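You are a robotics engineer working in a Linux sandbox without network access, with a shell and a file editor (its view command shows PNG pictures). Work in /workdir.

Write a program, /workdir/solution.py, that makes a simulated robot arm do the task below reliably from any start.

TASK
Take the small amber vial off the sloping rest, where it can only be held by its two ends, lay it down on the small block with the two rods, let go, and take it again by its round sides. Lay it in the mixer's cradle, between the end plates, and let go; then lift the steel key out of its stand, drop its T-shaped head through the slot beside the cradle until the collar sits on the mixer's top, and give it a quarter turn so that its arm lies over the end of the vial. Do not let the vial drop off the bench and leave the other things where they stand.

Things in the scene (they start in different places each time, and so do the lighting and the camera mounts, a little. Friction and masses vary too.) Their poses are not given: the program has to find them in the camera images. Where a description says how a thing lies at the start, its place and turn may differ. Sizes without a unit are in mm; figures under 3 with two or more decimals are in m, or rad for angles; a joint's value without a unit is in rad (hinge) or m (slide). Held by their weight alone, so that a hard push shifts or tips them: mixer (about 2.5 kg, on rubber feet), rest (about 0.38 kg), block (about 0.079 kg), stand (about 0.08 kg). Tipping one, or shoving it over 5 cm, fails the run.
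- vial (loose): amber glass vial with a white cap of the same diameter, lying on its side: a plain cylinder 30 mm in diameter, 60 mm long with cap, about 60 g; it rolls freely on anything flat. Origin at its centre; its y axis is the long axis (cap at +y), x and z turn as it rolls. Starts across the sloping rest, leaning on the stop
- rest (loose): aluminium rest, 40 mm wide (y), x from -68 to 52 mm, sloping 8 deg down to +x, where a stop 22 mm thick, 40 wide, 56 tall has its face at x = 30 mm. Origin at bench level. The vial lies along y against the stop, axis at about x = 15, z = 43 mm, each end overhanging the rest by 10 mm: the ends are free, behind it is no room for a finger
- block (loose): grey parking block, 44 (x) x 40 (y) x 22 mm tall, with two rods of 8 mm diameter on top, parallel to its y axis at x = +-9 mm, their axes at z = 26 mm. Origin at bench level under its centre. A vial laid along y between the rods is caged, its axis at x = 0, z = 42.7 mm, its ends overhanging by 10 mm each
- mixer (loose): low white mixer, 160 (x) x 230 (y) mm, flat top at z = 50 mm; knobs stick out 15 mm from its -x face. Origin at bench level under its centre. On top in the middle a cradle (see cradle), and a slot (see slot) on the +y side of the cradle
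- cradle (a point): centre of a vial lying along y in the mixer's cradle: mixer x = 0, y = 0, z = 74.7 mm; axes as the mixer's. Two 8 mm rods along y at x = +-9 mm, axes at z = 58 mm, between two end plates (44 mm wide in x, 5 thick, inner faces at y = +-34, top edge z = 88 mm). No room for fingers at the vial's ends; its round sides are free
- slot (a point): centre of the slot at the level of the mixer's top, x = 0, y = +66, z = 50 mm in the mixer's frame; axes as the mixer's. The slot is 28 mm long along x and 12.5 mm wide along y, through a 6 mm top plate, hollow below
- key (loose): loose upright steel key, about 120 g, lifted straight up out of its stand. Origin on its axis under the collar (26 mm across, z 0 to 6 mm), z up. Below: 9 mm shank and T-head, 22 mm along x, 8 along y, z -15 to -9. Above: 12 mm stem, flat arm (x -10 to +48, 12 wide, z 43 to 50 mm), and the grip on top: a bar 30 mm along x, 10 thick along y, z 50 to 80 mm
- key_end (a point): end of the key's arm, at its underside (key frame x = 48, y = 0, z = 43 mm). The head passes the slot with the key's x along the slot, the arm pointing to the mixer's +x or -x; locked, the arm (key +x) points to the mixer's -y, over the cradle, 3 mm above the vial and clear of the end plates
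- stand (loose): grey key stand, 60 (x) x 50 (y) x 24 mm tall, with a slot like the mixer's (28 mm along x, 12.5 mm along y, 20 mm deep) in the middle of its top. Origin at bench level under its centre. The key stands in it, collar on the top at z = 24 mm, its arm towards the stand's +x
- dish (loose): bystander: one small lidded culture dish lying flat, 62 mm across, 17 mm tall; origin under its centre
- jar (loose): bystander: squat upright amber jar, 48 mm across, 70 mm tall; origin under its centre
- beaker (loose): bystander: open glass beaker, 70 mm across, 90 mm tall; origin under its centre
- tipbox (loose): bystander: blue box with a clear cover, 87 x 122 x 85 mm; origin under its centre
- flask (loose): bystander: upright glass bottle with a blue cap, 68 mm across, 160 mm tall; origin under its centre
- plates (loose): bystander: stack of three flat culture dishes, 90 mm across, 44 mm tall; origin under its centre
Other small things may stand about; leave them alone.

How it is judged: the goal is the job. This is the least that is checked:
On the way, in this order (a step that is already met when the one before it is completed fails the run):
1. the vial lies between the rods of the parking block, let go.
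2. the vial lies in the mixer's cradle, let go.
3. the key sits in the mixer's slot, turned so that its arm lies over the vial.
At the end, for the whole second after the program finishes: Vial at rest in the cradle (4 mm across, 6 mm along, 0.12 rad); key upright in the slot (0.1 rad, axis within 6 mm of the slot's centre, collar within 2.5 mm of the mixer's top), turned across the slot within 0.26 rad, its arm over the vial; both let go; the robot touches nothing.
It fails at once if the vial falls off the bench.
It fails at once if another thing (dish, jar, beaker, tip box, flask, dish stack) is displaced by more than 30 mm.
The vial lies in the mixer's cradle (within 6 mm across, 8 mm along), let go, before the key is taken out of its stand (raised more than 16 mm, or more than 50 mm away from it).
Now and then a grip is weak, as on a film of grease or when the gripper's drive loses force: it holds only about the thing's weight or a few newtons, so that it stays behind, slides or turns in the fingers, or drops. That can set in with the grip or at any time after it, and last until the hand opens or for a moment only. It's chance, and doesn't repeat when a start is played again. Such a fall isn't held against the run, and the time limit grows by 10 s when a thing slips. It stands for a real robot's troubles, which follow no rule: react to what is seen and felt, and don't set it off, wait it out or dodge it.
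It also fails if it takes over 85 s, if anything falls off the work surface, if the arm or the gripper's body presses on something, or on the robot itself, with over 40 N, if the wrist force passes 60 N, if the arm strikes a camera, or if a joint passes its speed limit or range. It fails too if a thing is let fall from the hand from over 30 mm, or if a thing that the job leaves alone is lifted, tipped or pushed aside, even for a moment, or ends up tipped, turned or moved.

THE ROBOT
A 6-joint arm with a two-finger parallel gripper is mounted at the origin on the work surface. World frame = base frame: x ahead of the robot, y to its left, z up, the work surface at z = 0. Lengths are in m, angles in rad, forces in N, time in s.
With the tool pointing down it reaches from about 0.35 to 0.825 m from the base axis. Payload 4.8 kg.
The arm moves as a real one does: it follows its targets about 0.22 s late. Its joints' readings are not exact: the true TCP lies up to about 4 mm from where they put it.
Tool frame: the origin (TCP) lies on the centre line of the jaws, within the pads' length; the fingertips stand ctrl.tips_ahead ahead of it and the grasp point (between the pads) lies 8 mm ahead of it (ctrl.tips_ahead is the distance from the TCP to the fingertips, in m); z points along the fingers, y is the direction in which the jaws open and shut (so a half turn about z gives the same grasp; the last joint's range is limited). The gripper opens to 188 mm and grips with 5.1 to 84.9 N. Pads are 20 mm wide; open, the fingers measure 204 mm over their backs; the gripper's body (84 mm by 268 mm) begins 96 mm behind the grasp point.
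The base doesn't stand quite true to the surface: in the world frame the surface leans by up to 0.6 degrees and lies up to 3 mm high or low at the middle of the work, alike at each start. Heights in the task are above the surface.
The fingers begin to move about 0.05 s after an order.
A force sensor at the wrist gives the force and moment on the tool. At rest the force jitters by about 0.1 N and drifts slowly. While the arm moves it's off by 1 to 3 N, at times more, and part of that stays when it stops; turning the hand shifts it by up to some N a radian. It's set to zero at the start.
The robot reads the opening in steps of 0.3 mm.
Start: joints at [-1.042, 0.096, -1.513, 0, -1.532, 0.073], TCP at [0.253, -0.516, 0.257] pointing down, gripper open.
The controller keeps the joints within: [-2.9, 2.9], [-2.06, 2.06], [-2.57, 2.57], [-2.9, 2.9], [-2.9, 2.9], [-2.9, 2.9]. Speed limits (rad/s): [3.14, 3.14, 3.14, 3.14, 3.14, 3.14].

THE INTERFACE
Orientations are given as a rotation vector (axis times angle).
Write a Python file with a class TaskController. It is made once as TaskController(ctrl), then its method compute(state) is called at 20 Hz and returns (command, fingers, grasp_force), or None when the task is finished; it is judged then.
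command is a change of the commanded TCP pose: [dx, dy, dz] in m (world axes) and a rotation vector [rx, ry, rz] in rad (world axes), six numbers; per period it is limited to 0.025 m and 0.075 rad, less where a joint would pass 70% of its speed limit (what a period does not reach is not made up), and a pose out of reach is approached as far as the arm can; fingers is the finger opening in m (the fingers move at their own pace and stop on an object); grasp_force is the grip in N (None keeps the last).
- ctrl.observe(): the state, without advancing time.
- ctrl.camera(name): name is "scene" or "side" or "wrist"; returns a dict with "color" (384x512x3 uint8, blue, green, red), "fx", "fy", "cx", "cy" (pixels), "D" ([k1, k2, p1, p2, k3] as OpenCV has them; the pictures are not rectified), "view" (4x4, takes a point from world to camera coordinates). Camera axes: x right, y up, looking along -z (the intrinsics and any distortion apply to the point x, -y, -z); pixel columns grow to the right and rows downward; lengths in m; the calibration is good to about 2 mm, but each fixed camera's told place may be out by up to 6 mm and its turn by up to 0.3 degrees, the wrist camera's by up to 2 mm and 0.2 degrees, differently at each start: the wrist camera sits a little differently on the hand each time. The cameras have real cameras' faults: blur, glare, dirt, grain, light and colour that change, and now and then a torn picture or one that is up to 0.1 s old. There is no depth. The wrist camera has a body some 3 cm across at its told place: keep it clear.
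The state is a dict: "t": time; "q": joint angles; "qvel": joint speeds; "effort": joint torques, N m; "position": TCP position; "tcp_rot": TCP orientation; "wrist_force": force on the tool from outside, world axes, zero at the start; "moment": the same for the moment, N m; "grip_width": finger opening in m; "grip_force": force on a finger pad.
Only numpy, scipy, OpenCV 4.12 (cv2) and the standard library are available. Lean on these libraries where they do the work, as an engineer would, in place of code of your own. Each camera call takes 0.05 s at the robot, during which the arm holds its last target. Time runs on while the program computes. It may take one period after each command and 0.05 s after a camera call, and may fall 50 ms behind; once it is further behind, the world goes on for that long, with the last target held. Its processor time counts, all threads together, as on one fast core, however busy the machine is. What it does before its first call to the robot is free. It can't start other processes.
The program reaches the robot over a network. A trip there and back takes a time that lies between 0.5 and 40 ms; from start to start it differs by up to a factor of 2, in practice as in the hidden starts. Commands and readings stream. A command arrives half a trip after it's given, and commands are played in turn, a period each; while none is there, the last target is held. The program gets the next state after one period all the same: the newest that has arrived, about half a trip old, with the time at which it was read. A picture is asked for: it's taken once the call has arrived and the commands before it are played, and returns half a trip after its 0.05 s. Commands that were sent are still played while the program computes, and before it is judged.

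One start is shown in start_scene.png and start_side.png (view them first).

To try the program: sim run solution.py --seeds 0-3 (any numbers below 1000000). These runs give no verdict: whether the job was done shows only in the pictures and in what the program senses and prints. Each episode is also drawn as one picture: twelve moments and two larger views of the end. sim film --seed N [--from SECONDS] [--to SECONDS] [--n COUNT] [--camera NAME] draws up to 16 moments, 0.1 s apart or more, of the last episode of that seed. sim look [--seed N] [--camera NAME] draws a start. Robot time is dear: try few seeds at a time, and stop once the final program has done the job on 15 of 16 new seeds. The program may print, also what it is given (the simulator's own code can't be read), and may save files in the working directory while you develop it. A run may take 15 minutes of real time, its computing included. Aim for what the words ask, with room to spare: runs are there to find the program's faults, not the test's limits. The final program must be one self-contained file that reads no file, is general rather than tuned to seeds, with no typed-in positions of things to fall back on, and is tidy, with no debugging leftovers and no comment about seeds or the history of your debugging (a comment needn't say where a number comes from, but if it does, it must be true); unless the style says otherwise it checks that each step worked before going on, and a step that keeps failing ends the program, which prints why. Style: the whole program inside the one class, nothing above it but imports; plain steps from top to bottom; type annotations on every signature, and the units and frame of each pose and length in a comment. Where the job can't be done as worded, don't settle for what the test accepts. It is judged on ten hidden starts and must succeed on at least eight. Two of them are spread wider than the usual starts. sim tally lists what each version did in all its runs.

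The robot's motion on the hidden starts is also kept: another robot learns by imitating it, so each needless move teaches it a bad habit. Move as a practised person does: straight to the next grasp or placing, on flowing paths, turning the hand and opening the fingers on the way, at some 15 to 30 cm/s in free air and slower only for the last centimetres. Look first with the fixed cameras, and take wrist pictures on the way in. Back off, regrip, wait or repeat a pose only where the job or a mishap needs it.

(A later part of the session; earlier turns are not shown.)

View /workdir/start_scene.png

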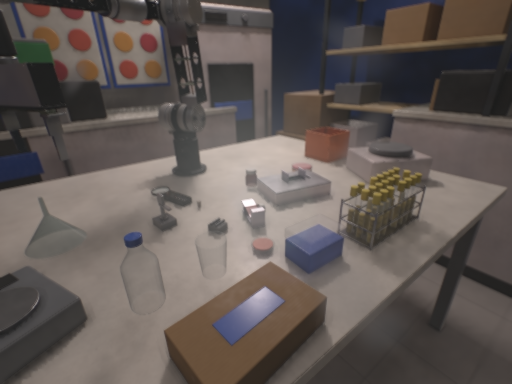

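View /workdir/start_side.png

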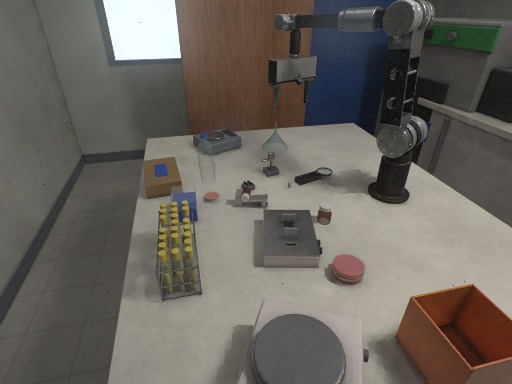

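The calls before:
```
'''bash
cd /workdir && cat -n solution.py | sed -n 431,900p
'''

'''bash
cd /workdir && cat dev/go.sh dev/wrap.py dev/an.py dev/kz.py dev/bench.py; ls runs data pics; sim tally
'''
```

```text
   431	        return (1 - np.cos(np.pi * share)) / 2
   432	
   433	    # ------------------------------------------------------------------ finding things
   434	
   435	    def _survey(self) -> None:
   436	        """Find everything roughly, within about a centimetre, in the two fixed cameras."""
   437	        pictures = [self._picture("scene"), self._picture("side")]
   438	        places = self._busy_places(pictures)  # m, world
   439	        neutral = np.array([0.15] * 8 + [0.5, 0.8, 0, 0, 0])  # evidence that speaks neither for nor against
   440	        # Half length and width of each footprint, m; easy things first, and each is then masked out.
   441	        for name, half in (
   442	            ("mixer", (0.08, 0.115)),
   443	            ("stand", (0.03, 0.025)),
   444	            ("rest", (0.06, 0.02)),
   445	            ("jar", (0.024, 0.024)),
   446	            ("block", (0.022, 0.02)),
   447	            ("flask", (0.034, 0.034)),
   448	        ):
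   449	            self.poses[name], *self.others[name] = (pose for _, pose in self._search(pictures, name, places))
   450	            local = self._apply(np.linalg.inv(self.poses[name]), places)  # m, thing's frame
   451	            places = places[(np.abs(local[:, :2]) > np.add(half, 0.035)).any(axis=1)]
   452	            for picture in pictures:
   453	                picture["maps"][:, self._cover(picture, self.shapes[name], self.poses[name], 3)] = neutral[:, None]
   454	        self.poses["vial"] = self.poses["rest"] @ self._pose(*self.ON_REST)
   455	        self.poses["key"] = self.poses["stand"] @ self._pose(*self.IN_STAND)
   456	        eye = np.linalg.inv(self.ctrl.camera("wrist")["view"])  # m, world
   457	        self.state = self.ctrl.observe()
   458	        self.mount = self._relative(self._hand(), eye)
   459	
   460	    def _sight(self, picture: dict, name: str) -> bool:
   461	        """Measure a thing that is not held in a wrist picture, near where it is believed to be."""
   462	        radius, height_spread, least_quality, other_turns = self.SIGHTING[name]
   463	        steps = np.arange(-7, 8) * 0.002  # m
   464	        shifts = np.array([(x, y, 0) for x in steps for y in steps])  # m, world
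   465	        lean = 0.005 if name == "mixer" else 0.0
   466	        spread = (0.003, 0.003, height_spread, lean, lean, 0.1)
   467	        believed = self._pose(*self.poses[name][:3, 3], self._yaw(self.poses[name]))
   468	        found = []
   469	        for turn in (0.0, *other_turns):
   470	            turned = np.array([believed @ self._pose(0, 0, 0, turn + step / radius) for step in steps])
   471	            for start in self._scan(picture, name, turned, shifts):
   472	                pose, quality = self._fit(picture, name, start, spread)
   473	                doubt = 0.03 * bool(turn) + 3 * np.linalg.norm((pose - believed)[:2, 3])
   474	                found.append((quality - doubt, quality, pose))
   475	        _, self.quality, pose = max(found, key=lambda item: item[0])
   476	        if self.quality < least_quality:
   477	            return False
   478	        self.poses[name] = pose
   479	        return True
   480	
   481	    def _sight_held(self, picture: dict) -> None:
   482	        """Measure how the held thing sits between the pads, where it may have slid or turned, and mask it out."""
   483	        hand, name = picture["hand"], self.held
   484	        pose, quality = self._fit(picture, name, hand @ self.grip, (0.002, 0.002, 0.0002, 0, 0, 0), (6, 4, 2))
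   485	        self.grip[1, 3] = self._relative(hand, pose)[1, 3]
   486	        pitches = np.arange(-6, 7) * 0.06 if self.held_width < 0.045 else np.zeros(1)
   487	        turned = np.array([hand @ self._frame(np.r_[0, 0, 0, 0, pitch]) @ self.grip for pitch in pitches])
   488	        shifts = np.mgrid[-8:9, 0:1, -6:1].reshape(3, -1).T * (0.0012, 0, 0.003) @ hand[:3, :3].T  # m, world
   489	        spread = (0.002, 0.002, 0.002, *self.grip[1, :3] ** 2 * (0.04 if len(pitches) > 1 else 0.0))
   490	        quality += 0.08
   491	        for start in self._scan(picture, name, turned, shifts):
   492	            slid, slid_quality = self._fit(picture, name, start, spread)
   493	            if slid_quality > quality:
   494	                pose, quality = slid, slid_quality
   495	        self.grip = self._relative(hand, pose)
   496	        self._screen(picture, self.shapes[name], pose)
   497	
   498	    def _scan(self, picture: dict, name: str, turned: np.ndarray, shifts: np.ndarray) -> list:
   499	        """The few poses, of `turned` (m, world) moved by `shifts` (m, world), whose outline best meets the edges."""
   500	        middle = turned[len(turned) // 2]
   501	        eye = self._apply(np.linalg.inv(middle), picture["eye"])  # m, thing's frame
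   502	        local, along, shade = self._outline(self.shapes[name], eye, 0.007 if name == "mixer" else 0.0035)
   503	        points = local @ turned[:, :3, :3].swapaxes(1, 2) + turned[:, None, :3, 3]  # m, world
   504	        pixels = self._project(picture, points)
   505	        along = (self._project(picture, points + 1e-4 * along @ turned[:, :3, :3].swapaxes(1, 2)) - pixels) @ (1, 1j)
   506	        across = (1j * along / (np.abs(along) + 1e-9) * np.where(shade, shade, 1)).astype(np.complex64)
   507	        points = points[len(turned) // 2]
   508	        moves = self._project(picture, points + shifts[:, None]) - self._project(picture, points)
   509	        columns, rows = np.round(pixels.clip(-40, (552, 424))).astype(np.int32).transpose(2, 0, 1) + 80
   510	        cells = (rows * 672 + columns)[:, None] + np.round(moves).astype(np.int32) @ np.int32((1, 672))
   511	        slope = picture["slopes"].take(cells, mode="clip") * across.conj()[:, None]
   512	        edge = np.maximum(slope.real, np.where(shade, 0, -1).astype(np.float32)) ** 2 - 0.3 * slope.imag**2
   513	        score = edge.sum(axis=2) / (picture["clear"].take(cells, mode="clip").sum(axis=2) + 0.25 * len(local))
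   514	        best = []
   515	        for _ in range(3):
   516	            i, j = np.unravel_index(score.argmax(), score.shape)
   517	            best.append(self._pose(*shifts[j]) @ turned[i])
   518	            score[max(i - 2, 0) : i + 3, np.linalg.norm(shifts - shifts[j], axis=1) < 0.005] = -1
   519	        return best
   520	
   521	    # ------------------------------------------------------------------ pictures
   522	
   523	    def _picture(self, camera: str) -> dict:
   524	        """Take a picture and add its eye point (m, world) and what the searches need of it."""
   525	        return self._prepare(dict(self.ctrl.camera(camera)), camera == "wrist")
   526	
   527	    def _prepare(self, picture: dict, wrist: bool) -> dict:
   528	        picture.update(eye=np.linalg.inv(picture["view"])[:3, 3], scale=1.0)
   529	        picture["root"] = np.sqrt(picture["color"].astype(np.float32) + 8)
   530	        grey = cv2.GaussianBlur(2 * np.log(picture["root"][..., 1]), (0, 0), 1.2)
   531	        gx, gy = cv2.Sobel(grey, -1, 1, 0, scale=1 / 8), cv2.Sobel(grey, -1, 0, 1, scale=1 / 8)
   532	        power = gx * gx + gy * gy
   533	        norm = np.sqrt(power + 0.4 * cv2.blur(power, (7, 7)) + 0.015**2 + 3 * np.median(power[::4, ::4]))
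   534	        # Both have a border of 80 pixels, so that outlines may run off the picture.
   535	        picture["slopes"] = np.pad((gx + 1j * gy) / norm, 80)
   536	        picture["clear"] = np.pad(np.ones((372, 500), np.uint8), 86)
   537	        if wrist:
   538	            picture["hand"] = np.linalg.inv(self.mount @ picture["view"])  # m, world
   539	            picture["clear"][80 + 305 :] = 0  # the gripper's body
   540	            self._screen(picture, self._fingers(), picture["hand"])
   541	        else:
   542	            picture["maps"] = self._evidence(picture["color"], 1.0)
   543	        return picture
   544	
   545	    def _screen(self, picture: dict, shape: list, pose: np.ndarray) -> None:
   546	        """Leave out of later measurements the pixels that a shape at `pose` (m, world) covers."""
   547	        picture["clear"][80:-80, 80:-80][self._cover(picture, shape, pose, 5)] = 0
   548	        picture["slopes"] *= picture["clear"]
   549	
   550	    def _cover(self, picture: dict, shape: list, pose: np.ndarray, grow: int) -> np.ndarray:
   551	        """Which pixels a shape at `pose` (m, world) covers, grown by a square of `grow` pixels."""
   552	        mask = np.zeros(picture["color"].shape[:2], np.uint8)
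   553	        for part in shape:
   554	            pixels = self._project(picture, self._apply(pose, part["edges"].reshape(-1, 3)))
   555	            cv2.fillConvexPoly(mask, cv2.convexHull(np.round(pixels).astype(np.int32)), 1)
   556	        return cv2.dilate(mask, np.ones((grow, grow))) > 0
   557	
   558	    @staticmethod
   559	    def _evidence(color: np.ndarray, scale: float) -> np.ndarray:
   560	        """Maps of directed edges and of tones, all relative to the local light."""
   561	        color = cv2.resize(color, None, fx=scale, fy=scale, interpolation=cv2.INTER_AREA)
   562	        log = np.log(cv2.GaussianBlur(color.astype(np.float32), (0, 0), 0.7) + 12)
   563	        gx, gy = cv2.Sobel(log, -1, 1, 0, scale=1 / 8), cv2.Sobel(log, -1, 0, 1, scale=1 / 8)
   564	        xx, yy, xy = (cv2.transform(product, np.full((1, 3), 1 / 3)) for product in (gx * gx, gy * gy, gx * gy))
   565	        power = xx + yy
   566	        norm = power + 0.6 * cv2.GaussianBlur(power, (0, 0), 2) + 0.02**2 + 3 * np.median(power[::4, ::4])
   567	        cos, sin = (xx - yy) / norm, 2 * xy / norm
   568	        edges = [np.cos(angle) * cos + np.sin(angle) * sin for angle in np.arange(8, dtype=np.float32) * np.pi / 4]
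   569	        edges = [cv2.GaussianBlur(np.maximum(edge, 0.3 * edge), (0, 0), 0.7) for edge in edges]
   570	        bench = cv2.resize(color, None, fx=0.25, fy=0.25, interpolation=cv2.INTER_AREA)
   571	        bench = cv2.resize(cv2.medianBlur(cv2.dilate(bench, np.ones((3, 3))), 15), None, fx=4, fy=4)
   572	        b, g, r = cv2.split(log - np.log(bench.astype(np.float32) + 12))
   573	        dark = np.clip(-np.maximum(np.maximum(b, g), r) / 0.9, 0, 1)
   574	        red, blue = r - (g + b) / 2, b - (g + r) / 2
   575	        amber = np.clip((red - cv2.blur(red, (15, 15))) / 0.15, 0, 1) * np.clip(-g / 0.4, 0, 1)
   576	        blue = np.clip(blue / 0.4, 0, 1)
   577	        hole = np.clip((cv2.blur(g, (13, 13)) - g) / 0.4, -1, 1)
   578	        return np.stack(edges + [dark, 1 - dark, amber, blue, hole]).astype(np.float32)
   579	
   580	    def _busy_places(self, pictures: list) -> np.ndarray:
   581	        """Bench points in reach (m, world) at which every picture shows more than bare bench."""
   582	        places = np.mgrid[0.2:0.88:0.006, -0.6:0.6:0.006, 0:1].reshape(3, -1).T
   583	        reach = np.hypot(places[:, 0], places[:, 1])
   584	        places = places[(reach > 0.3) & (reach < 0.88)]
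   585	        for picture in pictures:
   586	            busy = cv2.blur(picture["maps"][:8].max(axis=0), (13, 13))
   587	            pixels = np.round(self._project(picture, places + (0, 0, 0.02))).astype(int)
   588	            inside = (pixels > 20).all(axis=1) & (pixels < (492, 364)).all(axis=1)
   589	            places = places[inside][busy[pixels[inside, 1], pixels[inside, 0]] > 0.1]
   590	        return places
   591	
   592	    def _search(self, pictures: list, name: str, places: np.ndarray) -> list:
   593	        """The best few (score, pose) of a thing standing at any of `places` (m, world), best first."""
   594	        yaws = np.arange({"block": 12, "jar": 1, "flask": 1}.get(name, 24)) * np.pi / 12
   595	        tiles = np.floor(places[:, :2] / 0.1).astype(int) @ (1, 100)
   596	        score = np.zeros((len(places), len(yaws)))
   597	        for tile in np.unique(tiles):
   598	            score[tiles == tile] = self._match(pictures, name, places[tiles == tile], yaws)
   599	        found = []
   600	        for _ in range(6):
   601	            i, j = np.unravel_index(score.argmax(), score.shape)
   602	            near = np.linalg.norm(places - places[i], axis=1) < 0.025
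   603	            score[np.ix_(near, np.cos(yaws - yaws[j]) > 0.8)] = -1
   604	            fine_places = places[i] + np.mgrid[-3:4, -3:4, 0:1].reshape(3, -1).T * 0.0025
   605	            fine_yaws = yaws[j] + (np.linspace(-0.2, 0.2, 9) + [[0], [np.pi]]).ravel()
   606	            # Between two turns that look alike from afar, the one facing away from the robot is preferred.
   607	            fine = self._match(pictures, name, fine_places, fine_yaws) + 0.03 * np.cos(fine_yaws)
   608	            i, j = np.unravel_index(fine.argmax(), fine.shape)
   609	            alone = self._bare_around(pictures, fine_places[i]) if name == "block" else 0.0
   610	            found.append((fine[i, j] + 0.3 * alone, self._pose(*fine_places[i], fine_yaws[j])))
   611	        return sorted(found, key=lambda item: -item[0])
   612	
   613	    def _bare_around(self, pictures: list, place: np.ndarray) -> float:
   614	        """How light (0 to 1) the bench is all round `place` (m, world); low at the end of a long dark thing."""
   615	        angles = np.arange(24) * np.pi / 12
   616	        ring = place + np.c_[0.045 * np.cos(angles), 0.045 * np.sin(angles), np.full(24, 0.008)]  # m, world
   617	        light = []
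   618	        for picture in pictures:
   619	            columns, rows = np.round(self._project(picture, ring).clip(0, (511, 383))).astype(int).T
   620	            light.append(picture["maps"][self.LIGHT, rows, columns])
   621	        return float(np.max(light, axis=0).min())
   622	
   623	    def _match(self, pictures: list, name: str, places: np.ndarray, yaws: np.ndarray, tones: bool = True) -> np.ndarray:
   624	        """Score of a thing's template for each of the nearby `places` (m, world) and each yaw."""
   625	        centre, patches = places.mean(axis=0), self.patches[name]
   626	        turns = Rotation.from_euler("z", -yaws).as_matrix()
   627	        score = 0
   628	        for picture in pictures:
   629	            scale, (_, rows, columns) = picture["scale"], picture["maps"].shape
   630	            x, y, z = picture["eye"] - centre
   631	            elevation = int(np.clip(round(np.degrees(np.arctan2(z, np.hypot(x, y))) / 10) - 2, 0, 6))
   632	            azimuth = np.round((np.arctan2(y, x) - yaws) * 18 / np.pi).astype(int) % 36
   633	            strokes = self._project(picture, self.templates[name][elevation, azimuth] @ turns[:, None] + centre, scale)
   634	            along = strokes[:, 1] - strokes[:, 0]
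   635	            directions = np.round(np.arctan2(along[..., 0], -along[..., 1]) * 8 / np.pi).astype(int) % 8
   636	            pixels = np.hstack([strokes[:, 0], self._project(picture, patches[:, :3] @ turns + centre, scale)])
   637	            channels = np.hstack([directions, np.tile(patches[:, 3].astype(int), (len(yaws), 1))])
< truncated lines 208-227 >
...name], eye, 0.004 if name == "mixer" else 0.0015)
   658	            points = self._apply(pose, local)  # m, world
   659	            pixels = self._project(picture, points)
   660	            along = self._project(picture, points + 1e-4 * along @ pose[:3, :3].T) - pixels
   661	            length = np.linalg.norm(along, axis=1)
   662	            columns, rows = np.round(pixels.clip(0, (511, 383))).astype(int).T + 80
   663	            seen = (picture["clear"][rows, columns] > 0) & (length > 0.03)
   664	            if seen.sum() < 20:
   665	                return pose, 0.0
   666	            local, points, pixels, along = local[seen], points[seen], pixels[seen], along[seen] / length[seen, None]
   667	            across = along[:, ::-1] * (-1, 1)
   668	            axes = np.eye(3)[:, None]
   669	            motions = np.vstack([axes + 0 * local, np.cross(axes, local)]) @ pose[:3, :3].T
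   670	            jacobian = ((self._project(picture, points + 1e-4 * motions) - pixels) * across).sum(axis=2).T * 1e4 * spread
   671	            offsets, strengths = self._edges_across(picture["root"], pixels, along, shade[seen], reach)
   672	            step = np.zeros(6)
   673	            for blur in np.linspace(0.6 * reach, max(0.25 * reach, 0.6), 5):
   674	                likely = strengths * np.exp(-0.5 * ((offsets - (jacobian @ step)[:, None]) / blur) ** 2)
   675	                weights = 0.3 * likely / (likely.sum(axis=1, keepdims=True) + 0.25)
   676	                normal = (jacobian.T * weights.sum(axis=1)) @ jacobian + np.eye(6)
   677	                step = np.linalg.solve(normal, jacobian.T @ (weights * offsets).sum(axis=1) - moved)
   678	            moved += step
   679	            change = self._pose(*(step * spread)[:3])
   680	            change[:3, :3] = Rotation.from_rotvec((step * spread)[3:]).as_matrix()
   681	            pose = pose @ change
   682	        expected = len(seen) * (0.85 if name == "block" else 0.5)
   683	        return pose, float(likely.max(axis=1).sum() / max(seen.sum(), expected))
   684	
   685	    @staticmethod
   686	    def _edges_across(
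   687	        image: np.ndarray, pixels: np.ndarray, along: np.ndarray, shade: np.ndarray, reach: int
   688	    ) -> tuple[np.ndarray, np.ndarray]:
   689	        """Offsets (pixels) and strengths (0 to 1) of the edges on a short line across each outline point."""
   690	        offsets = np.arange(-reach - 1.5, reach + 1.6, 0.5)
   691	        lines = pixels[:, None] + offsets[:, None] * (along[:, ::-1] * (-1, 1))[:, None]
   692	        profile = sum(
   693	            cv2.remap(image, (lines + aside * along[:, None]).astype(np.float32), None, cv2.INTER_LINEAR) / 3
   694	            for aside in (-1.5, 0, 1.5)
   695	        )
   696	        change = profile[:, 4:] - profile[:, :-4]
   697	        slope = np.linalg.norm(change, axis=2) * np.where(change.sum(axis=2) * shade[:, None] < 0, 0.2, 1)
   698	        before, here, after = slope[:, :-2], slope[:, 1:-1], slope[:, 2:]
   699	        peak = (here >= before) & (here > after)
   700	        offsets = offsets[3:-3] + 0.25 * (before - after) / np.minimum(before - 2 * here + after, -1e-6)
   701	        strengths = here**2 / (here**2 + 0.6**2) * here / (slope.max(axis=1, keepdims=True) + 1e-6)
   702	        return offsets * peak, strengths * peak
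   703	
   704	    @staticmethod
   705	    def _project(picture: dict, points: np.ndarray, scale: float = 1.0) -> np.ndarray:
   706	        """Pixels of `points` (m, world, any leading shape) in the picture resized by `scale`."""
   707	        seen = points @ picture["view"][:3, :3].T + picture["view"][:3, 3]  # m, camera frame
   708	        depth = np.maximum(-seen[..., 2], 1e-3)
   709	        x, y = seen[..., 0] / depth, -seen[..., 1] / depth
   710	        k1, k2, p1, p2, k3 = picture["D"]
   711	        r2 = np.minimum(x * x + y * y, 1.5)
   712	        radial = 1 + r2 * (k1 + r2 * (k2 + r2 * k3))
   713	        column = picture["fx"] * (x * radial + 2 * p1 * x * y + p2 * (r2 + 2 * x * x)) + picture["cx"]
   714	        row = picture["fy"] * (y * radial + 2 * p2 * x * y + p1 * (r2 + 2 * y * y)) + picture["cy"]
   715	        return (np.stack([column, row], axis=-1) + 0.5) * scale - 0.5
   716	
   717	    # ------------------------------------------------------------------ shapes
   718	
   719	    def _make_shapes(self) -> dict[str, list]:
   720	        """Each thing as boxes and cylinders, written in mm in its own frame."""
   721	        box, cylinder = self._box, self._cylinder
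   722	
   723	        def vial(x: float, z: float) -> list:
   724	            return [cylinder((x, -8, z), 1, 15, 44, dark=True), cylinder((x, 22, z), 1, 15, 16)]
   725	
   726	        def key(z: float) -> list:
   727	            return [
   728	                box((0, 0, z - 12), (22, 8, 6)),
   729	                cylinder((0, 0, z + 3), 2, 13, 6),
   730	                cylinder((0, 0, z + 24.5), 2, 6, 37),
   731	                box((19, 0, z + 46.5), (58, 12, 7)),
   732	                box((0, 0, z + 65), (30, 10, 30)),
   733	            ]
   734	
   735	        return {
   736	            "vial": vial(0, 0),
   737	            "key": key(0),
   738	            "rest": [box((41, 0, 28), (22, 40, 56)), box((-19, 0, 29.6), (99, 40, 6), 8), *vial(15, 43)],
   739	            "block": [box((0, 0, 11), (44, 40, 22), dark=True), *(cylinder((x, 0, 26), 1, 4, 40, dark=True) for x in (-9, 9))],
   740	            "stand": [box((0, 0, 12), (60, 50, 24), dark=True), *key(24)],
   741	            "mixer": [
   742	                box((0, 0, 25), (160, 230, 50)),
   743	                box((0, 66, 49.5), (28, 12.5, 1), dark=True),
   744	                *(box((0, y, 69), (44, 5, 38)) for y in (-36.5, 36.5)),
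   745	                *(cylinder((x, 0, 58), 1, 4, 68, dark=True) for x in (-9, 9)),
   746	            ],
   747	            "jar": [cylinder((0, 0, 27), 2, 24, 54), cylinder((0, 0, 62), 2, 23, 16)],
   748	            "flask": [cylinder((0, 0, 151), 2, 17, 18), cylinder((0, 0, 52), 2, 34, 104)],
   749	        }
   750	
   751	    def _make_patches(self) -> dict[str, np.ndarray]:
   752	        """Points of known tone on and round each thing: rows of x, y, z (written in mm, own frame), map, weight."""
   753	
   754	        def ring(radius: float, z: float, tone: int, weight: float) -> list:
   755	            return [(radius * np.cos(a), radius * np.sin(a), z, tone, weight / 12) for a in np.arange(12) * np.pi / 6]
   756	
   757	        patches = {
   758	            "vial": [(0, y, 5, self.AMBER, 0.08) for y in (-24, -16, -8, 0)] + [(0, 24, 5, self.LIGHT, 0.1)],
   759	            "rest": [(15, y, 54, self.AMBER, 0.04) for y in (-24, -16, -8, 0)],
   760	            "block": ring(12, 20, self.DARK, 0.4) + ring(52, 12, self.LIGHT, 0.6),
   761	            "stand": ring(18, 14, self.DARK, 0.2)
   762	            + ring(70, 15, self.LIGHT, 0.15)
   763	            + ring(45, 95, self.LIGHT, 0.1)
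   764	            + [(0, 0, z, self.DARK, 0.03) for z in (45, 60, 80, 95)]
   765	            + [(side * x, 0, 70, self.HOLE, side * 0.03) for x in (28, 40) for side in (-1, 1)],
   766	            "mixer": [(x, side * 66, 50, self.HOLE, side * 0.03) for x in (-6, 6) for side in (-1, 1)],
   767	            "jar": ring(10, 30, self.AMBER, 0.2) + ring(10, 66, self.LIGHT, 0.1),
   768	            "flask": ring(9, 153, self.BLUE, 0.6) + ring(45, 153, self.BLUE, -0.6) + ring(20, 70, self.LIGHT, 0.3),
   769	        }
   770	        return {name: np.array(rows) * (1e-3, 1e-3, 1e-3, 1, 1) for name, rows in patches.items()}
   771	
   772	    def _make_templates(self, name: str) -> np.ndarray:
   773	        """Short strokes (m, own frame) along a thing's outline, for eyes every 10 degrees round and above it."""
   774	        count = 96 if name in ("rest", "stand", "mixer") else 48
   775	        templates = np.zeros((7, 36, 2, count, 3))
   776	        for i, j in np.ndindex(7, 36):
   777	            eye = Rotation.from_euler("yz", (-20 - 10 * i, 10 * j), degrees=True).apply((1, 0, 0))
   778	            points, along, _ = self._outline(self.shapes[name], eye, 0.002)
   779	            pick = np.linspace(0, len(points) - 1, count).astype(int)
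   780	            templates[i, j] = points[pick], points[pick] + 1e-3 * along[pick]
   781	        return templates
   782	
   783	    def _fingers(self) -> list:
   784	        """The fingers at their present opening, with a margin, written in mm in the hand frame."""
   785	        inner = self.state["grip_width"] * 500 - 1
   786	        return [
   787	            self._box((0, side * (inner + thick / 2), z), (wide, thick, tall))
   788	            for side in (-1, 1)
   789	            for wide, thick, z, tall in ((24, 14, 10, 46), (30, 34, 65, 70))
   790	        ]
   791	
   792	    @staticmethod
   793	    def _box(centre: Sequence[float], size: Sequence[float], pitch: float = 0.0, dark: bool = False) -> dict:
   794	        """A box given in mm and degrees, as bounding planes and edges in m, all in the thing's frame."""
   795	        centre, half = np.array(centre) / 1e3, np.array(size) / 2e3
   796	        axes = Rotation.from_euler("y", pitch, degrees=True).as_matrix().T
   797	        normals = np.vstack([axes, -axes])
   798	        signs = np.array([[(-1, a, b), (1, a, b)] for a in (-1, 1) for b in (-1, 1)])
   799	        edges = np.vstack([np.roll(signs, k, axis=2) for k in range(3)]) * half @ axes + centre
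   800	        return {"planes": np.c_[normals, normals @ centre + np.tile(half, 2)], "edges": edges, "round": None, "dark": dark}
   801	
   802	    @staticmethod
   803	    def _cylinder(centre: Sequence[float], axis: int, radius: float, length: float, dark: bool = False) -> dict:
   804	        """A cylinder given in mm, as bounding planes and rim edges in m, all in the thing's frame."""
   805	        centre, radius, half = np.array(centre) / 1e3, radius / 1e3, length / 2e3
   806	        w, u, v = np.roll(np.eye(3), -axis, axis=0)
   807	        angles = np.linspace(0, 2 * np.pi, 25)[:, None]
   808	        ring = np.cos(angles) * u + np.sin(angles) * v
   809	        normals = np.vstack([ring[:-1:2], w, -w])
   810	        planes = np.c_[normals, normals @ centre + np.r_[np.full(12, 0.97 * radius), half, half]]
   811	        rim = np.stack([ring[:-1], ring[1:]], axis=1) * radius + centre
   812	        return {"planes": planes, "edges": np.vstack([rim - half * w, rim + half * w]), "round": (centre, w, radius, half), "dark": dark}
   813	
   814	    def _outline(self, shape: list, eye: np.ndarray, spacing: float) -> tuple[np.ndarray, np.ndarray, np.ndarray]:
   815	        """Points `spacing` m apart on the edges seen from `eye`, and their directions (m, thing's frame).
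   816	
   817	        The third result tells on which side of each the picture is lighter: 1 right, -1 left, 0 unknown.
   818	        """
   819	        edges = [part["edges"] for part in shape]
   820	        for k, part in enumerate(shape):
   821	            if part["round"]:
   822	                centre, axis, radius, half = part["round"]
   823	                out = eye - centre - axis * ((eye - centre) @ axis)
   824	                distance = np.linalg.norm(out)
   825	                cos = min(radius / distance, 1.0)
   826	                out, aside = out / distance * cos, np.cross(axis, out) / distance * np.sqrt(1 - cos**2)
   827	                sides = [[centre + radius * (out + s * aside) + e * half * axis for e in (-1, 1)] for s in (-1, 1)]
   828	                edges[k] = np.vstack([edges[k], sides])
   829	        owners = np.repeat(np.arange(len(shape)), [len(own) for own in edges])
   830	        edges = np.vstack(edges)
   831	        spans = edges[:, 1] - edges[:, 0]
   832	        lengths = np.linalg.norm(spans, axis=1)
   833	        ends = np.cumsum(lengths)
   834	        marks = np.arange(spacing / 2, ends[-1], spacing)
   835	        index = np.searchsorted(ends, marks)
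   836	        along = spans[index] / lengths[index, None]
   837	        points = edges[index, 1] - along * (ends[index] - marks)[:, None]
   838	        seen = ~self._crossed(shape, points, eye).any(axis=1)
   839	        points, along, owners = points[seen], along[seen], owners[index[seen]]
   840	        right = np.cross(points - eye, along)
   841	        right *= 0.001 / (np.linalg.norm(right, axis=1, keepdims=True) + 1e-12)
   842	        inside = [self._crossed(shape, 2 * (points + side * right) - eye, eye)[np.arange(len(points)), owners] for side in (-1, 1)]
   843	        dark = np.array([part["dark"] for part in shape])[owners]
   844	        return points, along, (inside[0].astype(int) - inside[1]) * dark
   845	
   846	    @staticmethod
   847	    def _crossed(shape: list, points: np.ndarray, eye: np.ndarray) -> np.ndarray:
   848	        """Which parts of a shape (columns) lie between `eye` and each of `points` (m, the shape's frame)."""
   849	        planes = np.vstack([part["planes"] for part in shape])
   850	        starts = np.cumsum([0] + [len(part["planes"]) for part in shape[:-1]])
   851	        rate = (eye - points) @ planes[:, :3].T + 1e-12
   852	        crossing = (planes[:, 3] - 3e-4 - points @ planes[:, :3].T) / rate
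   853	        enter = np.maximum.reduceat(np.where(rate < 0, crossing, 0), starts, axis=1)
   854	        leave = np.minimum.reduceat(np.where(rate > 0, crossing, 1), starts, axis=1)
   855	        return np.maximum(enter, 0) < leave
   856	
   857	    # ------------------------------------------------------------------ geometry
   858	
   859	    def _at(self, name: str, point: Sequence[float]) -> np.ndarray:
   860	        """World position, m, of a point given in a thing's frame."""
   861	        return self._apply(self.poses[name], np.array(point))
   862	
   863	    @staticmethod
   864	    def _pose(x: float, y: float, z: float, yaw: float = 0.0) -> np.ndarray:
   865	        cos, sin = np.cos(yaw), np.sin(yaw)
   866	        return np.array([[cos, -sin, 0, x], [sin, cos, 0, y], [0, 0, 1, z], [0, 0, 0, 1.0]])
   867	
   868	    def _frame(self, place: np.ndarray) -> np.ndarray:
   869	        """Pose of a hand place, m, world."""
   870	        pose = self._pose(*place[:3])
   871	        pose[:3, :3] = Rotation.from_euler("ZY", place[3:]).as_matrix()
   872	        return pose
   873	
   874	    @staticmethod
   875	    def _yaw(pose: np.ndarray) -> float:
   876	        """Turn about the vertical, read from the pose's y axis."""
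   877	        return float(np.arctan2(-pose[0, 1], pose[1, 1]))
   878	
   879	    @staticmethod
   880	    def _apply(pose: np.ndarray, points: np.ndarray) -> np.ndarray:
   881	        return points @ pose[:3, :3].T + pose[:3, 3]
   882	
   883	    @staticmethod
   884	    def _relative(frame: np.ndarray, pose: np.ndarray) -> np.ndarray:
   885	        """`pose` as seen from `frame`."""
   886	        return np.linalg.solve(frame, pose)
```

```text
#!/bin/bash
cd /workdir; mkdir -p runs; cat solution.py dev/wrap.py $2 > dev/run.py; sim run dev/run.py --seeds $1

import pickle as _pk, time as _tm, os as _os
_Base = TaskController
class TaskController(_Base):
    def __init__(s, ctrl):
        s.L=[]; s.P=[]; s.F=[]; s.ev=[]; s.score=0
        super().__init__(ctrl)
        np.set_printoptions(precision=3,suppress=True,linewidth=200)
    def compute(s, st):
        t=_tm.process_time()
        try: r=super().compute(st)
        except Exception:
            import traceback; print(traceback.format_exc()); r=None
        s.L.append(dict(st=st,planned=s.planned.copy(),hand=s._hand(),held=s.held,opening=s.opening,cpu=_tm.process_time()-t))
        if r is None or st['t']>84:
            n=len(_os.listdir('runs'))
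            _pk.dump(dict(L=s.L,P=s.P,F=s.F,poses=s.poses),open(f'runs/{n}.pkl','wb')); print('saved run',n)
            return None
        return r
    def _picture(s,cam):
        p=super()._picture(cam); p['id']=len(s.P); p['t']=s.state['t']; p['cam']=cam; p['st']=s.state; p['held']=s.held; p['grip']=s.grip.copy()
        s.P.append({k:v for k,v in p.items() if k not in ('maps','slopes','clear','root')}); return p
    def _fit(s,pic,name,pose,spread,*a,**k):
        r=super()._fit(pic,name,pose,spread,*a,**k)
        s.F.append(dict(id=pic['id'],name=name,start=pose,pose=r[0],q=r[1],spread=spread,held=s.held)); return r
    def _sight(s,pic,name):
        r=super()._sight(pic,name); s.F.append(dict(id=pic['id'],name=name,pose=s.poses[name],start=s.poses[name],q=s.quality,held=s.held,final=True,ok=r)); return r
    def _sight_held(s,pic):
        n=len(s.F); g=pic['hand']@s.grip; super()._sight_held(pic); P=pic['hand']@s.grip
        q=[f['q'] for f in s.F[n:] if np.allclose(f['pose'],P,atol=1e-7)]
        s.F.append(dict(id=pic['id'],name=s.held,pose=P,start=g,q=q[0] if q else -1,held=s.held,final=True,ok=[round(f['q'],2) for f in s.F[n:]]))
import sys;sys.path.insert(0,'.')
import pickle,numpy as np,cv2
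from solution import TaskController as T
from scipy.spatial.transform import Rotation as R
np.set_printoptions(precision=1,suppress=True,linewidth=200)
v=T.__new__(T);v.shapes=v._make_shapes()
d=pickle.load(open(f'runs/{sys.argv[1]}.pkl','rb'))
def draw(pic,name,P,im,sc,col,off):
    p,*_=v._outline(v.shapes[name],v._apply(np.linalg.inv(P),pic['eye']),.001)
    for u in v._project(pic,v._apply(P,p)):
        q=np.round((u+.5-off)*sc-.5).astype(int)
        if 0<=q[0]<im.shape[1] and 0<=q[1]<im.shape[0]: im[q[1],q[0]]=col
if len(sys.argv)>2:
    a,b=float(sys.argv[2]),float(sys.argv[3])
    for l in d['L']:
        s=l['st']
        if a<=s['t']<=b: print(f"{s['t']:.2f}",l['planned'][:3]*1e3,f"{l['planned'][3]:.3f}",(l['hand'][:3,3]-l['planned'][:3])*1e3,f"{v._yaw(l['hand'])-l['planned'][3]:.3f}",l['hand'][:2,2]*1e3,'F',s['wrist_force'],'M',s['moment']*100,f"w {s['grip_width']*1e3:.1f} g {s['grip_force']:.1f}",l['held'],f"cpu {l['cpu']*1e3:.0f}")
    sys.exit()
ims=[]
for p in d['P']:
    if p['cam']!='wrist': continue
    x0=110
    im=cv2.resize(p['color'][0:320,x0:x0+330],None,fx=1.5,fy=1.5,interpolation=cv2.INTER_CUBIC);im=cv2.convertScaleAbs(im,alpha=150/np.median(im[:300]))
    for f in d['F']:
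        if f['id']==p['id'] and (f.get('final') or (f['name']=='key' and not f['held'])):
            draw(p,f['name'],f['pose'],im,1.5,(0,255,0) if f['name']!=f['held'] else (0,0,255),(x0,0))
            P=f['pose'] if f['name']!=f['held'] else v._relative(p['hand'],f['pose'])
            print(p['id'],f"{p['t']:.2f}",f['name'],'(held)'*(f['name']==f['held']),f"q {f['q']:.2f}",P[:3,3]*1e3,R.from_matrix(P[:3,:3]).as_euler('ZYX',degrees=True),f.get('ok'),'hand',p['hand'][:3,3]*1e3)
    cv2.putText(im,f"{p['id']} {p['t']:.1f}",(5,20),0,.6,(0,255,255),2);ims.append(im)
ims+=[0*ims[0]]*(-len(ims)%4)
cv2.imwrite('pics/a.png',np.vstack([np.hstack(ims[i:i+4]) for i in range(0,len(ims),4)][:6]))
import sys;sys.path.insert(0,'dev')
from bench import *
ims=[]
for r in map(int,sys.argv[1:]):
    d=pickle.load(open(f'runs/{r}.pkl','rb'))
    for f in [f for f in d['F'] if f.get('final') and f['name']=='key'==f['held']][:4]:
        p=d['P'][f['id']];pic=prep(p);c=np.array([245,140])
        cr=p['color'][140:315,245:330]
        im=cv2.resize(cv2.convertScaleAbs(cr,alpha=130/np.median(cr[:90])),None,fx=3.5,fy=3.5,interpolation=cv2.INTER_CUBIC);i2=im.copy()
        Q=f['pose'];l,al,sh=v._outline(v.shapes['key'],v._apply(np.linalg.inv(Q),pic['eye']),.0015)
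        for u in v._project(pic,v._apply(Q,l)):
            cv2.circle(i2,((u+.5-c)*3.5).astype(int),1,(0,255,0) if pic['clear'][int(u[1])+80,int(u[0])+80] else (0,0,255))
        cv2.putText(im,f"{r}:{f['id']}",(5,20),0,.6,(0,255,255),2);ims+=[im,i2]
ims+=[0*ims[0]]*(-len(ims)%6)
cv2.imwrite('pics/a.png',np.vstack([np.hstack(ims[i:i+6]) for i in range(0,len(ims),6)]))
import sys;sys.path.insert(0,'.')
import pickle,numpy as np,cv2,time
from solution import TaskController as T
np.set_printoptions(precision=1,suppress=True,linewidth=200)
v=T(None);rng=np.random.default_rng(0)
def prep(p):
    v.state=p['st'];v.mount=v._relative(p['hand'],np.linalg.inv(p['view']))
    return v._prepare({k:p[k] for k in ('color','fx','fy','cx','cy','D','view')},True)
truth={(5,'block'):(405.3,-167.4,-29),(8,'block'):(546.5,-66,-15.3),(6,'block'):(560.5,-318,1.4)}
if __name__=='__main__':
  for r in map(int,sys.argv[1:]):
    d=pickle.load(open(f'runs/{r}.pkl','rb'))
    for name in ('rest','block','stand','mixer'):
        F=[f for f in d['F'] if f['name']==name]
        if not F: continue
        P=max(F,key=lambda f:f['q'])['pose']
        if (r,name) in truth: x,y,a=truth[r,name];P=v._pose(x/1e3,y/1e3,0,np.radians(a))
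        o=f'{r} {name:6s}'
        for i in sorted({f['id'] for f in F})[:4]:
            p=d['P'][i];res=[]
            for k in range(4):
                t=time.process_time();pic=prep(p)
                if p['held']: v.held=p['held'];v.grip=p['grip'].copy();v.held_width=p['st']['grip_width'];v._sight_held(pic)
                dy={'block':.35,'stand':.2,'rest':.15,'mixer':.07}[name]
                v.poses[name]=v._pose(*(P[:2,3]+rng.uniform(-.009,.009,2)),0,v._yaw(P)+rng.uniform(-dy,dy)+(k==3)*{'block':np.pi/2,'stand':np.pi}.get(name,0))
                ok=v._sight(pic,name);t=time.process_time()-t
                Q=v.poses[name];a=np.degrees((v._yaw(Q)-v._yaw(P)+np.pi/2)%np.pi-np.pi/2 if name=='block' else (v._yaw(Q)-v._yaw(P)+np.pi)%(2*np.pi)-np.pi)
                res.append((np.linalg.norm((Q-P)[:2,3])*1e3 if ok else -1,abs(a) if ok else 0,v.quality))
            res=np.array(res);o+=f" | #{i} d{res[:,0].min():.1f}-{res[:,0].max():.1f} a{res[:,1].max():.1f} q{res[:,2].min():.2f} {t*1e3:.0f}ms"+' BAD'*int(res[:,0].max()>5.5 or res[:,1].max()>4)
        print(o)
data:
coarse.pkl
start0.pkl
start1.pkl
start10.pkl
start11.pkl
start12.pkl
start13.pkl
start14.pkl
start15.pkl
start16.pkl
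start17.pkl
start18.pkl
start19.pkl
start2.pkl
start20.pkl
start21.pkl
start22.pkl
start23.pkl
start3.pkl
start4.pkl
start5.pkl
start6.pkl
start7.pkl
start8.pkl
start9.pkl
survey.pkl

pics:
a.png
b.png
c.png
film_26_3.png
film_27_3.png
film_28_3.png
film_29_3.png
film_30_3.png
film_33_0.png
film_33_1.png
film_33_2.png
film_35_4.png
film_35_5.png
film_38_0.png
film_38_1.png
film_38_2.png
film_40_4.png
film_40_5.png
film_9_3.png
look_1.png
look_2.png
part_0_3.png
rect.png
scene0.png
scene4.png
side0.png
side4.png

runs:
0.pkl
1.pkl
10.pkl
11.pkl
12.pkl
13.pkl
14.pkl
2.pkl
3.pkl
4.pkl
5.pkl
6.pkl
7.pkl
8.pkl
9.pkl
version 1, dev/probe.py: 8 runs, on seeds 0-7; peak wrist force 2 N, highest fall 0 mm, largest shift of a thing to be left alone 0 mm
version 2, dev/survey.py: 1 runs, on seeds 3; peak wrist force 3 N, highest fall 0 mm, largest shift of a thing to be left alone 0 mm
version 3, dev/probe.py: 16 runs, on seeds 8-23; peak wrist force 2 N, highest fall 0 mm, largest shift of a thing to be left alone 0 mm
version 4, dev/run.py: 1 runs, on seeds 3; peak wrist force 4 N, highest fall 0 mm, largest shift of a thing to be left alone 0 mm
version 5, dev/run.py: 1 runs, on seeds 3; peak wrist force 22 N, highest fall 0 mm, largest shift of a thing to be left alone 0 mm
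version 6, dev/run.py: 1 runs, on seeds 3; peak wrist force 8 N, highest fall 0 mm, largest shift of a thing to be left alone 7 mm
version 7, dev/run.py: 1 runs, on seeds 3; peak wrist force 8 N, highest fall 9 mm, largest shift of a thing to be left alone 61 mm
version 8, dev/run.py: 1 runs, on seeds 3; peak wrist force 13 N, highest fall 0 mm, largest shift of a thing to be left alone 1 mm
version 9, dev/run.py: 5 runs, on seeds 0-2,4-5; peak wrist force 56 N, highest fall 30 mm, largest shift of a thing to be left alone 126 mm
version 10, dev/run.py: 5 runs, on seeds 0-2,4-5; peak wrist force 12 N, highest fall 1 mm, largest shift of a thing to be left alone 1 mm
The program as it stands hasn't run.
```

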